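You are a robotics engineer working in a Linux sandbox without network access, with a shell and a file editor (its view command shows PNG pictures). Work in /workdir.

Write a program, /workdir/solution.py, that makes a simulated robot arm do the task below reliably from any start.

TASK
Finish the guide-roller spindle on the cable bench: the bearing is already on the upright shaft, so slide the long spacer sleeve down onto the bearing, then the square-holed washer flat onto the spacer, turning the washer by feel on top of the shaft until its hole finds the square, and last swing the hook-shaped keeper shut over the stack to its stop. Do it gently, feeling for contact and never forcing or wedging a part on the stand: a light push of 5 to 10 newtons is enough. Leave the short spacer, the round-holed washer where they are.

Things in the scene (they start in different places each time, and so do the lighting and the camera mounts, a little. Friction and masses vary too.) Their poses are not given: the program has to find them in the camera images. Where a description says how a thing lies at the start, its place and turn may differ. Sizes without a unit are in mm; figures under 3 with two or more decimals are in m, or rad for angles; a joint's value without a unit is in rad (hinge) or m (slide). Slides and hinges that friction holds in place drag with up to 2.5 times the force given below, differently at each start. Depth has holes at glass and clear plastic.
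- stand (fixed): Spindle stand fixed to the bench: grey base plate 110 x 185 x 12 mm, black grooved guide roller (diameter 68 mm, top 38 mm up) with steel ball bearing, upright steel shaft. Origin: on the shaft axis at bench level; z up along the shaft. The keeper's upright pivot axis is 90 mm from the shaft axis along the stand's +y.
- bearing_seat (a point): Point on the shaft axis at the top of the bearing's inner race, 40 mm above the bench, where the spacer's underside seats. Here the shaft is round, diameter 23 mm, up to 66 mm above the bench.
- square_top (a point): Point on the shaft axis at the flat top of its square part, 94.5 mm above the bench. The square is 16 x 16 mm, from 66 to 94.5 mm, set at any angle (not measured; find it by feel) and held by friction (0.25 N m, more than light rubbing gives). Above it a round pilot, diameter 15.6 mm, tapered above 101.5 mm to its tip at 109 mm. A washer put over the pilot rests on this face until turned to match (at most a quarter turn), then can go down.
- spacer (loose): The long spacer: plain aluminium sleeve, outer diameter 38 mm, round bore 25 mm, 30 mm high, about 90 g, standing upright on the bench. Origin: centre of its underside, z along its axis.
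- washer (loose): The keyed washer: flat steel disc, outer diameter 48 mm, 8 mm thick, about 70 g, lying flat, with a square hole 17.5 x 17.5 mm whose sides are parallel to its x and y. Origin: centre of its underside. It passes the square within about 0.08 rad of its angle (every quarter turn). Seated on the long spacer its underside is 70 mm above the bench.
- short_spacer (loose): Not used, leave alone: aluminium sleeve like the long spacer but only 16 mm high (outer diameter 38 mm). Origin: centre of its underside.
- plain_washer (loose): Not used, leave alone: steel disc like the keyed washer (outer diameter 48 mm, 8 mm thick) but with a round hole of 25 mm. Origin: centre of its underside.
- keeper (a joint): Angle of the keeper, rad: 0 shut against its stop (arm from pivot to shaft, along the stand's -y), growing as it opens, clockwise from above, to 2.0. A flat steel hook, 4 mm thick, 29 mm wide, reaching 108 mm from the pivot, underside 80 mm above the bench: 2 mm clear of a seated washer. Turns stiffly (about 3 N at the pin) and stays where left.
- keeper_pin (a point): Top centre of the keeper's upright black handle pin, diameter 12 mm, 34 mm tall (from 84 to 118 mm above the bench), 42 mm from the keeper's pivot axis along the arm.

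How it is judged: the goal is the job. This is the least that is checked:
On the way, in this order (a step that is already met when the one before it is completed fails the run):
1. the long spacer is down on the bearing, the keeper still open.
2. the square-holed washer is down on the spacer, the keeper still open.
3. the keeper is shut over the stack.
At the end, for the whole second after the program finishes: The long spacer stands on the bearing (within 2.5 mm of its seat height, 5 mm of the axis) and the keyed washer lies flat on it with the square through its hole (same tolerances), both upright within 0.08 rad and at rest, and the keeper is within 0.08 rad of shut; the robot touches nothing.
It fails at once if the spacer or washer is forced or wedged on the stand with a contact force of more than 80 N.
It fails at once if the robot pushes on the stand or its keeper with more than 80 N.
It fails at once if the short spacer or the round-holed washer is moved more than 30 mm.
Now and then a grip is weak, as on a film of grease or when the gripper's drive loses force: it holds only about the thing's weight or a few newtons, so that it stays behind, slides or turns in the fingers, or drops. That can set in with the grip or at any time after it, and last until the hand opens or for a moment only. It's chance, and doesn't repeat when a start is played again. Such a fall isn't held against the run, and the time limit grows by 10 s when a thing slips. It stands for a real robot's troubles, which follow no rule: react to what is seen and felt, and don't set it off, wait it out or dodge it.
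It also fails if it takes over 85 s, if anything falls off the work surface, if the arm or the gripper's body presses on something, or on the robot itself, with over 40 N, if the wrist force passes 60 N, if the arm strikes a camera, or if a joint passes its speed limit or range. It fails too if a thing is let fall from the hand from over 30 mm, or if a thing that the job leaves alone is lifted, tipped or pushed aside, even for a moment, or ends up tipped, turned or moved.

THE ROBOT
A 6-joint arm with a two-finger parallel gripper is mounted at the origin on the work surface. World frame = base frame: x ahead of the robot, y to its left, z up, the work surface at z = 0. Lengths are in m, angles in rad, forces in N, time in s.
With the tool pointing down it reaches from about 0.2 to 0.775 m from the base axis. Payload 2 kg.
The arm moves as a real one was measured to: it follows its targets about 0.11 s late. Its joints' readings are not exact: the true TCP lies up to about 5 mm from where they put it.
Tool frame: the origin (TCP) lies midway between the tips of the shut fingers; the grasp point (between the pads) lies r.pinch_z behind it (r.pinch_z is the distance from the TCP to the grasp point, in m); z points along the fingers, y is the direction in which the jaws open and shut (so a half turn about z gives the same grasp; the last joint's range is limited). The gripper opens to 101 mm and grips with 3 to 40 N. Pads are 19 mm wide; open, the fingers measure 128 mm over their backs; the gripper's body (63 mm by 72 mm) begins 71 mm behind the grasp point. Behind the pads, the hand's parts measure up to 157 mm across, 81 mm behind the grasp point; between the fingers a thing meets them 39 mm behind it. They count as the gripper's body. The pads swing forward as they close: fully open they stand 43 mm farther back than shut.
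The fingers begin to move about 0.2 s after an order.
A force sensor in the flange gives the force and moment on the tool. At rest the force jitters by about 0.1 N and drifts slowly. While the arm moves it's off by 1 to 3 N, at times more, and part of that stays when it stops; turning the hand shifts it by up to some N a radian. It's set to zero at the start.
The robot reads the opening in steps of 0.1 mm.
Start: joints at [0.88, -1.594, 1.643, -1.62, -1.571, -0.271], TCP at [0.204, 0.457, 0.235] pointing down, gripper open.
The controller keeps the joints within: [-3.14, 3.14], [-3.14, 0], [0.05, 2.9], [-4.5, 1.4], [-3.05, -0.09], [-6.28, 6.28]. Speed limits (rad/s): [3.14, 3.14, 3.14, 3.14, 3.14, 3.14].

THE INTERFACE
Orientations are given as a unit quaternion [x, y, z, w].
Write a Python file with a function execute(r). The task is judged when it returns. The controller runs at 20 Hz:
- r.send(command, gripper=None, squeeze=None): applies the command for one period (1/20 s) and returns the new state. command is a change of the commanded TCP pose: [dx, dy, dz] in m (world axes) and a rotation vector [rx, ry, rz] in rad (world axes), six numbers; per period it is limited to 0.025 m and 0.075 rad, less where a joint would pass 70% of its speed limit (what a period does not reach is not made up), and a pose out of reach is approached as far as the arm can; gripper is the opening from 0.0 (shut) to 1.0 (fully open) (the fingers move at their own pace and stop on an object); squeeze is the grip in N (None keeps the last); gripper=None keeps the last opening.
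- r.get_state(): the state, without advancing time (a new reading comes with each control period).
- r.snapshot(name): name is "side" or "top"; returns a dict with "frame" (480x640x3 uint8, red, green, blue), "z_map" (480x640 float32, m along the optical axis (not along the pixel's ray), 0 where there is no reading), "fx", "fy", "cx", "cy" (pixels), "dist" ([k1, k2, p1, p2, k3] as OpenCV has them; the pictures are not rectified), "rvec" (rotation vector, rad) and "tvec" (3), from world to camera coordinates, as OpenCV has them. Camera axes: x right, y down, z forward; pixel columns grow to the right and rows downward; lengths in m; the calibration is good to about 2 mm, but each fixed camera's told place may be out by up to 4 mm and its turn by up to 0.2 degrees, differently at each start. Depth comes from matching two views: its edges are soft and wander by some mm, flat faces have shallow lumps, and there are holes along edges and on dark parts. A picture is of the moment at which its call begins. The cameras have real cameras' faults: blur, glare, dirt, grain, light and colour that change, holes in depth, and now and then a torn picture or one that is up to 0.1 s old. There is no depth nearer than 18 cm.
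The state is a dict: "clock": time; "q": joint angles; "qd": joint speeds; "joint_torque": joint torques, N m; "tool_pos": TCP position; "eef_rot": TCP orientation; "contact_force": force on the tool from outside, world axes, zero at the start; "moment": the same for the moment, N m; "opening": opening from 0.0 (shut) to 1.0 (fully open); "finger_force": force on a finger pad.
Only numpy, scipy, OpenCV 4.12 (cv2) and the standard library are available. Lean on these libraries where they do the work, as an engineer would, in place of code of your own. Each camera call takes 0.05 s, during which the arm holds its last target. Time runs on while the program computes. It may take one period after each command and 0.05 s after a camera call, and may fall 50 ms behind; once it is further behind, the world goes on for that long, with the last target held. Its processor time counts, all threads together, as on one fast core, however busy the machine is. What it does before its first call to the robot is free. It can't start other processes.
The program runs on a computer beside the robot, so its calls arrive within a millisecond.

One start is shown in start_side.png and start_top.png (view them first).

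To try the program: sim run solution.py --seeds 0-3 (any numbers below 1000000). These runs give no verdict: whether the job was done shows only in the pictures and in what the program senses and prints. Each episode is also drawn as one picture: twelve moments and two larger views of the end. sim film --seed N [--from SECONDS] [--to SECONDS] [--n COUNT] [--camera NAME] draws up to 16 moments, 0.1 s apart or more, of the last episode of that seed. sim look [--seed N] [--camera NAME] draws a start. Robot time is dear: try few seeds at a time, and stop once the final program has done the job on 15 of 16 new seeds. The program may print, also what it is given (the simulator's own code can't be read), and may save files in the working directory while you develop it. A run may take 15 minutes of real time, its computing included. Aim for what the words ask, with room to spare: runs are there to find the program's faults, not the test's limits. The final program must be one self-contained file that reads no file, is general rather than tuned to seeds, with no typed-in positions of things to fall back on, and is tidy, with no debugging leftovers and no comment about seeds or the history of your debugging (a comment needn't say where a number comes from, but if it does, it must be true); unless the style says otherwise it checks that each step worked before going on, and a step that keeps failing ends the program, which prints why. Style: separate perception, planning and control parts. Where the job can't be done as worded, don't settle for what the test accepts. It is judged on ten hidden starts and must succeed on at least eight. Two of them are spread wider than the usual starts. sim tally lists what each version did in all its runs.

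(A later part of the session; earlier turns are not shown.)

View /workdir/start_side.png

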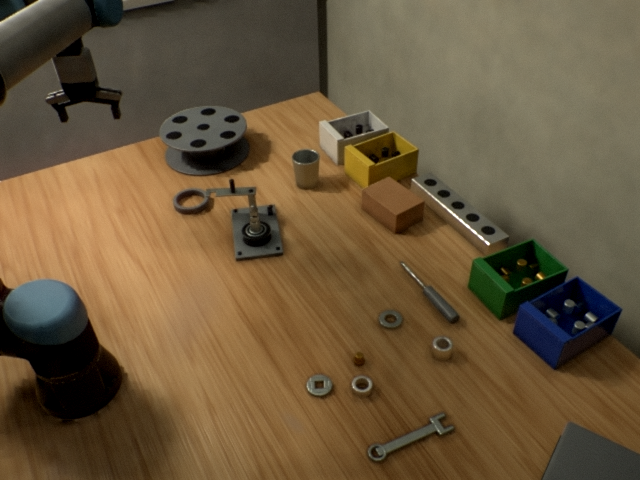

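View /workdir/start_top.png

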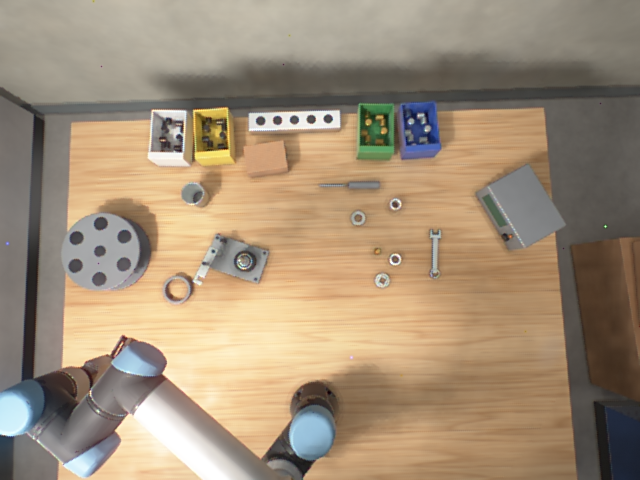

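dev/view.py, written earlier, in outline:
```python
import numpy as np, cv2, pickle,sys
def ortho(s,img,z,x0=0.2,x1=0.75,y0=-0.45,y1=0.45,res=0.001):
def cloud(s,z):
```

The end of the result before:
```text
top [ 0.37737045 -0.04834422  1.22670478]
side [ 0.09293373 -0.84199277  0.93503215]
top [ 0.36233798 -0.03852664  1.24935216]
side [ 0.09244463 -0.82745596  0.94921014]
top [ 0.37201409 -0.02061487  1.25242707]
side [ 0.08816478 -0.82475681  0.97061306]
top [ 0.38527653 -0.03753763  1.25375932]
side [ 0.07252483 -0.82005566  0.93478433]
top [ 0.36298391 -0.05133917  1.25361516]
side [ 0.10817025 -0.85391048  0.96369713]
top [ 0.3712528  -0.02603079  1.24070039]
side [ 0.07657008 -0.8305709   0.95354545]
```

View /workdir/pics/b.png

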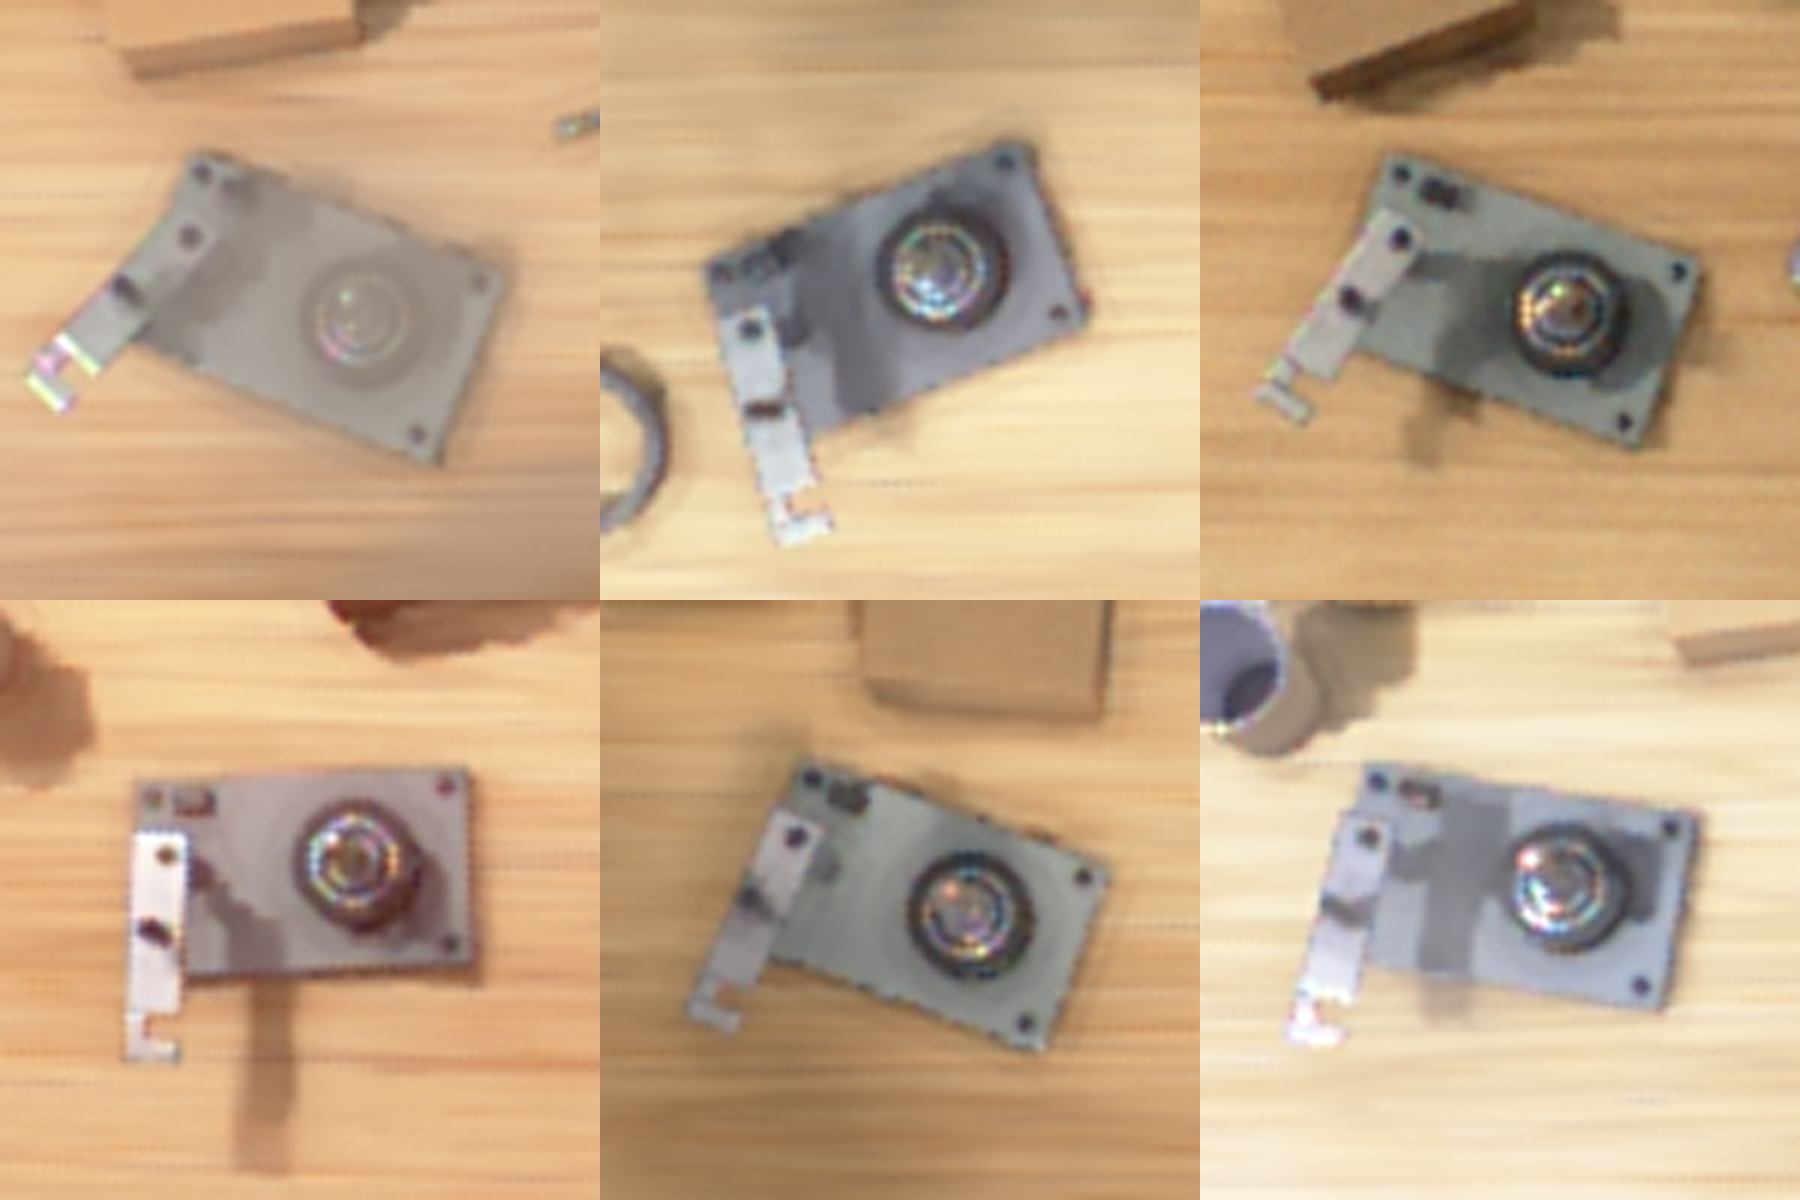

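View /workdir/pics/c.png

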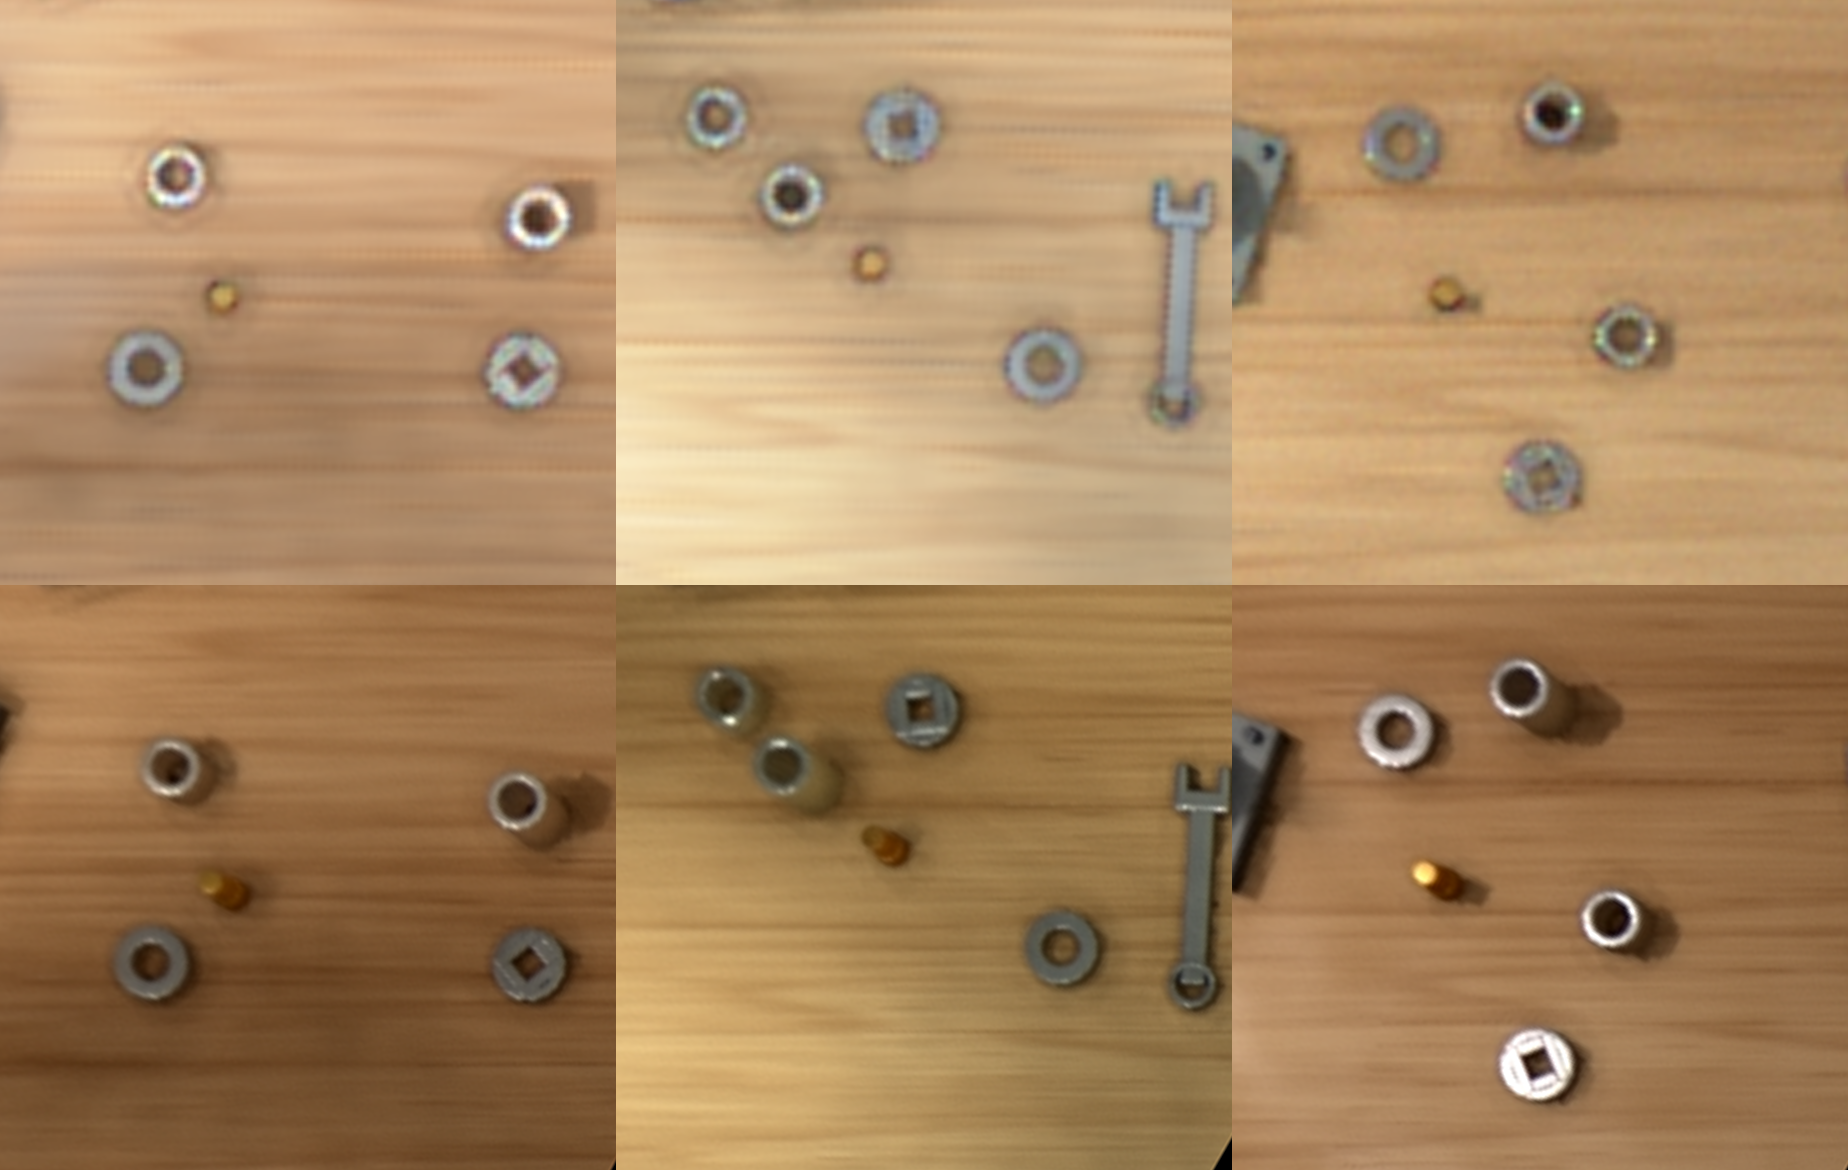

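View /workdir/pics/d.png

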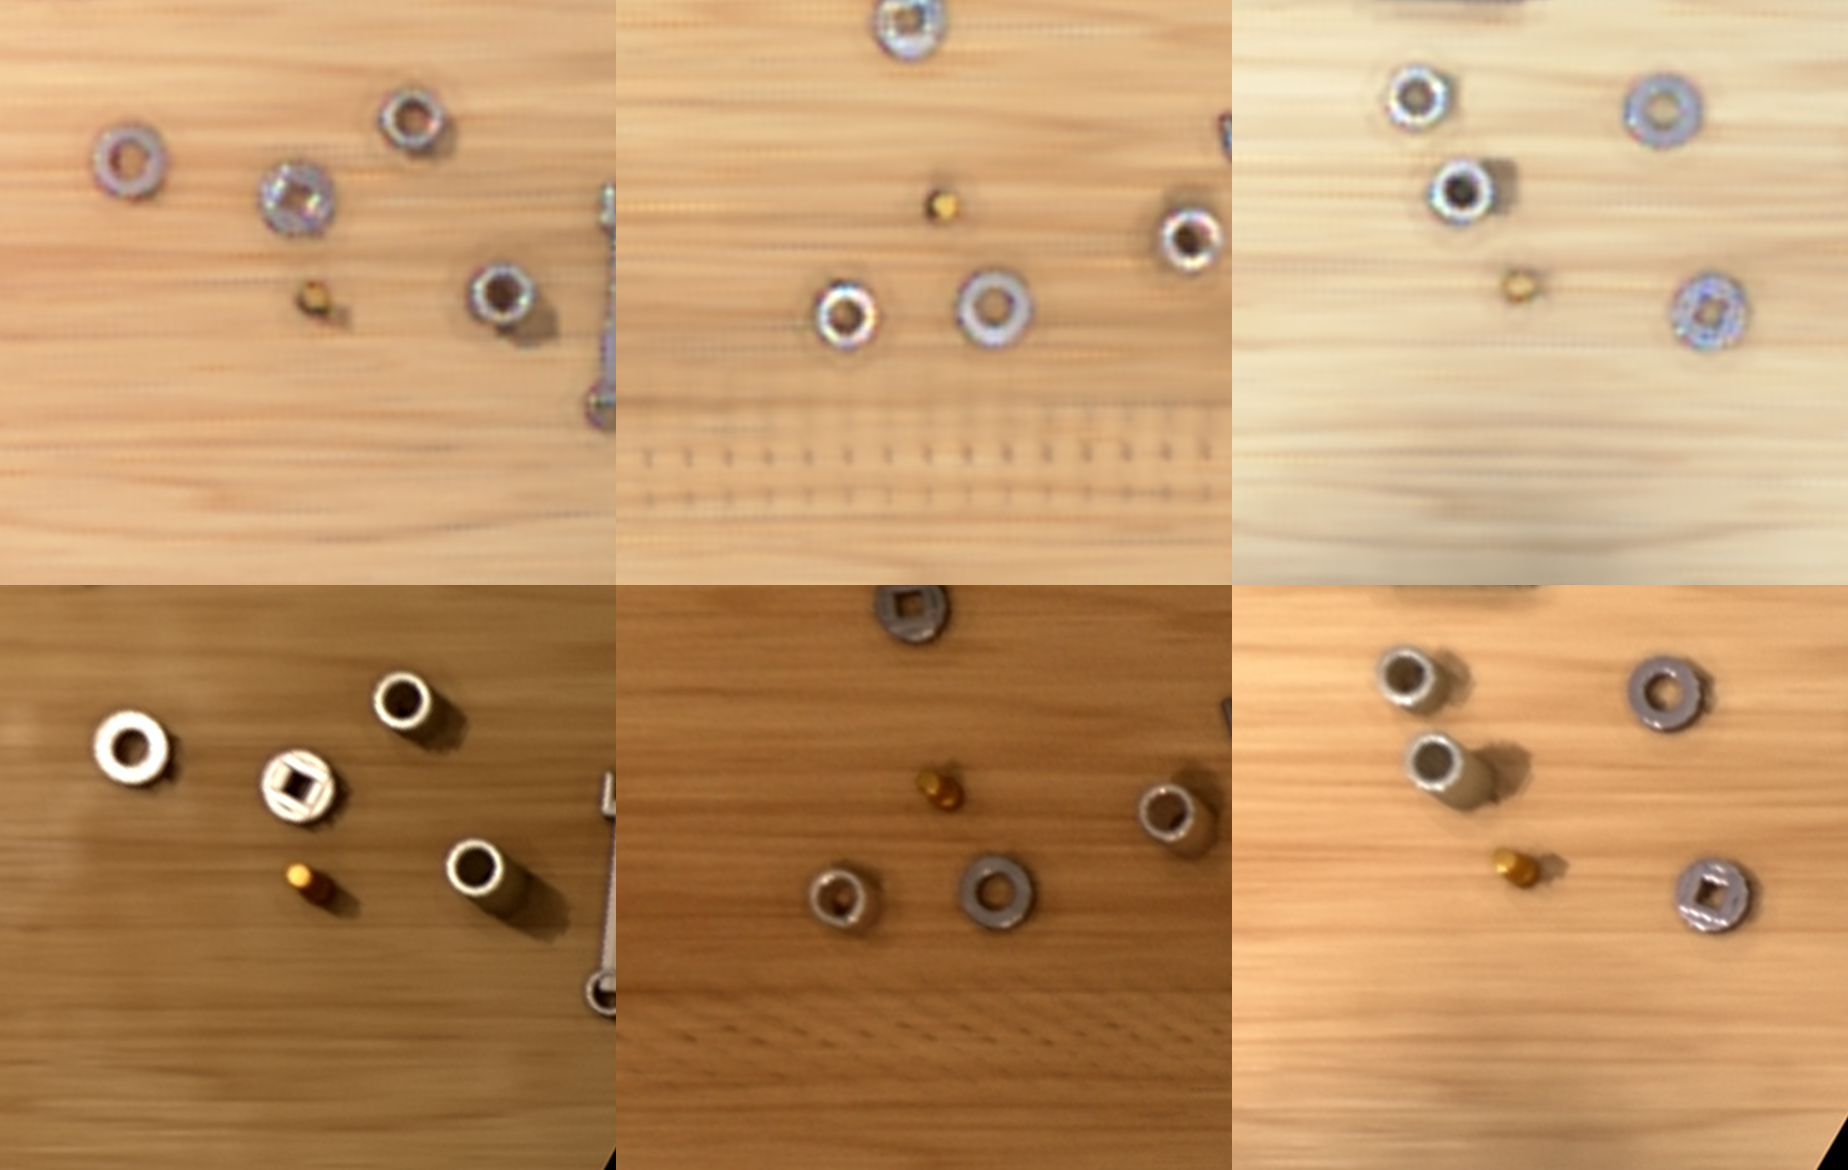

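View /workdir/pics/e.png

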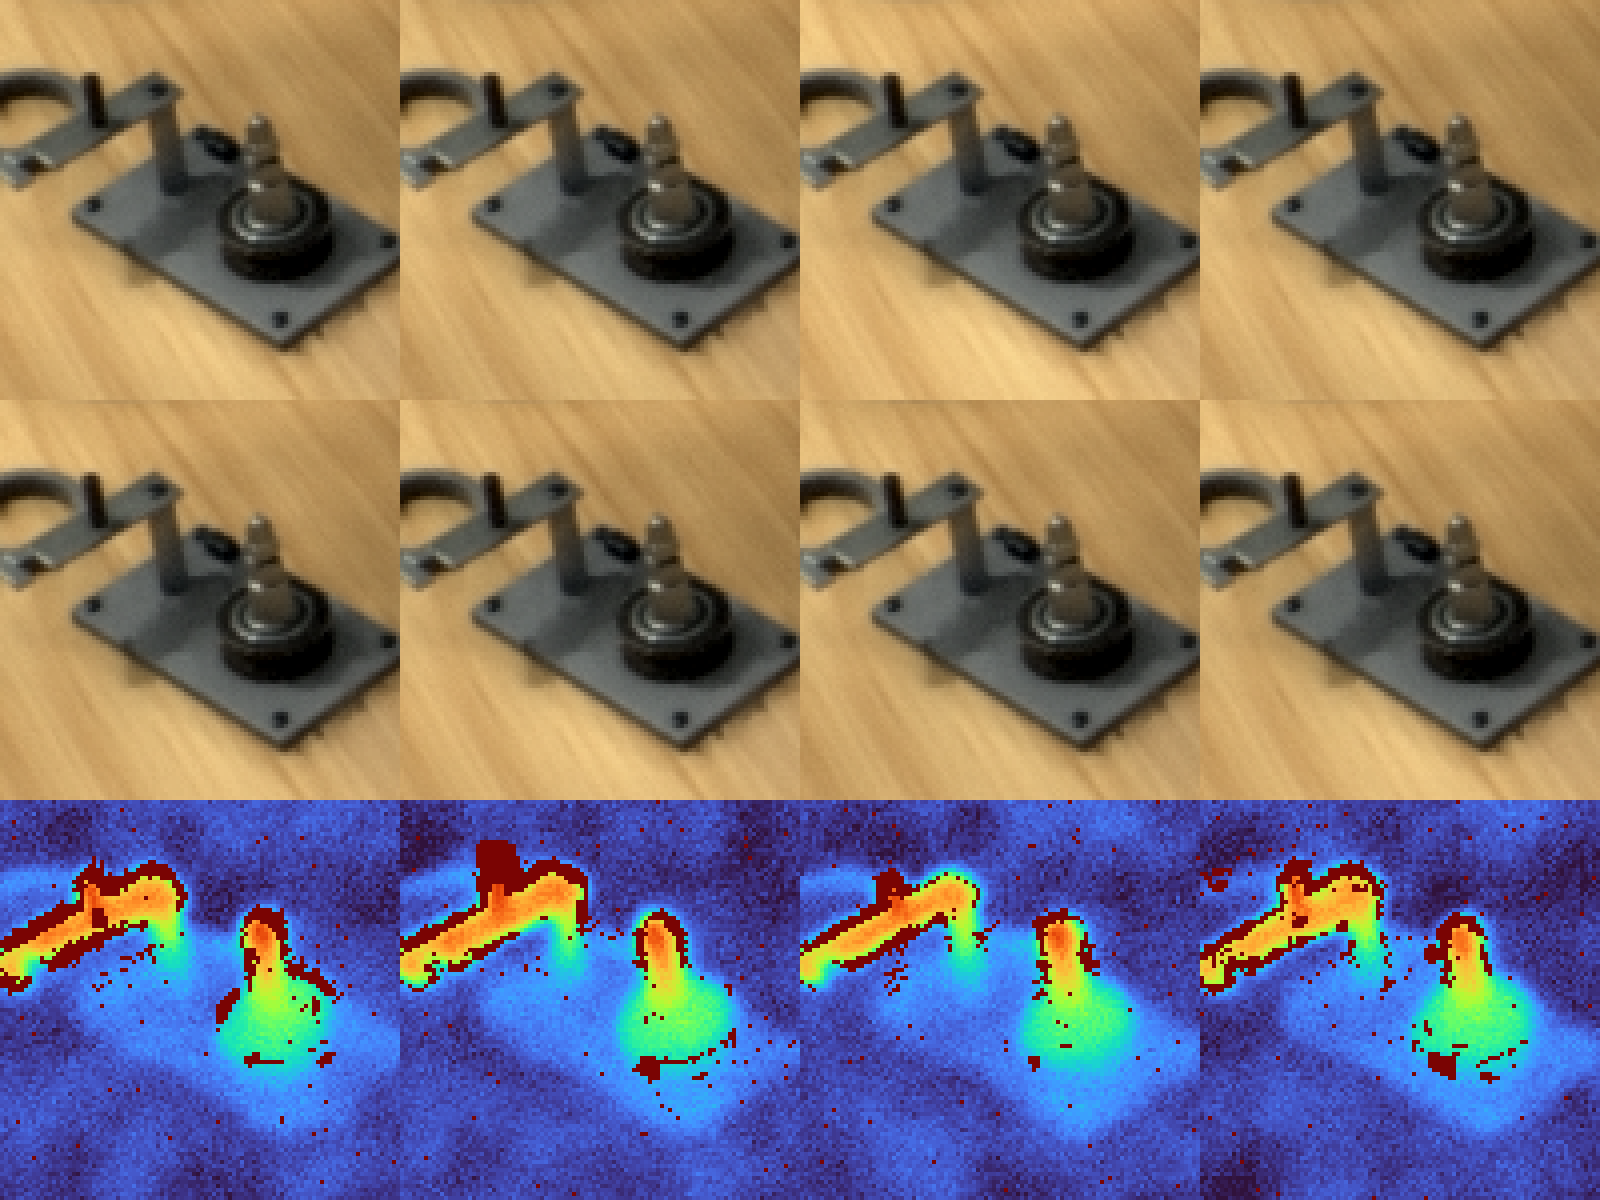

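```bash
cd /workdir; cat > dev/v3.py <<'E'
from view import *
import warnings;warnings.simplefilter('ignore')
rows=[]
for i in range(6):
    o=load(i);r=[]
    for n in o:
        s,img,z=o[n];f=cv2.GaussianBlur(img.astype('f4'),(0,0),0.6)
        w=(f[...,0]-f[...,2])/(f[...,0]+f[...,2]+10)
        w=ortho(s,w,0.008,0.25,0.75,-0.45,0.45,0.0015)
        m=np.median(w);g=(m-w)/m
        r.append(np.clip(60+g*140,0,255).astype('u1'))
        P=cloud(s,z).reshape(-1,3);P=P[(abs(P[:,2])<0.02)&(P[:,0]>0.1)&(P[:,0]<0.8)&(abs(P[:,1])<0.6)]
        for k in range(4):
            A=np.c_[P[:,0]-.5,P[:,1],np.ones(len(P))];c=np.linalg.lstsq(A,P[:,2],rcond=None)[0];e=P[:,2]-A@c;P=P[abs(e)<2.5*e.std()]
        print(i,n,m,c.round(4),e.std())
        if n=='top':r.append(np.clip(ortho(s,np.nan_to_num(cloud(s,z)[...,2]).astype('f4'),0.008,0.25,0.75,-0.45,0.45,0.0015)*4000+40,0,255).astype('u1'))
    rows.append(np.hstack(r))
cv2.imwrite('pics/a.png',np.vstack(rows))
E
python3 dev/v3.py
```

View /workdir/pics/a.png

```text
0 top 0.22599655 [ 0.0003  0.0015 -0.0037] 0.00176486266398385
0 side 0.36500978 [-0.0036  0.0018 -0.0038] 0.0020366312700674308
1 top 0.1951749 [-0.001   0.0038  0.0035] 0.0017978814059694207
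1 side 0.329025 [-0.0021 -0.0003 -0.0012] 0.00203092916744831
2 top 0.26539558 [ 0.0026  0.0001 -0.0025] 0.001860479140177999
2 side 0.31381083 [0.0049 0.0015 0.0024] 0.0019754616756623923
3 top 0.24334301 [ 0.0008 -0.0022  0.0027] 0.0018145112898124665
3 side 0.43017843 [ 0.0013 -0.0032 -0.003 ] 0.002066744673479447
4 top 0.25691488 [-0.0008 -0.0007 -0.002 ] 0.0018297667403549805
4 side 0.5243234 [-0.0001  0.0027  0.0023] 0.0021319528245291727
5 top 0.124408916 [ 0.0002  0.0006 -0.0013] 0.001774849781382945
5 side 0.3009135 [0.0008 0.0016 0.006 ] 0.0020035081730072784
```

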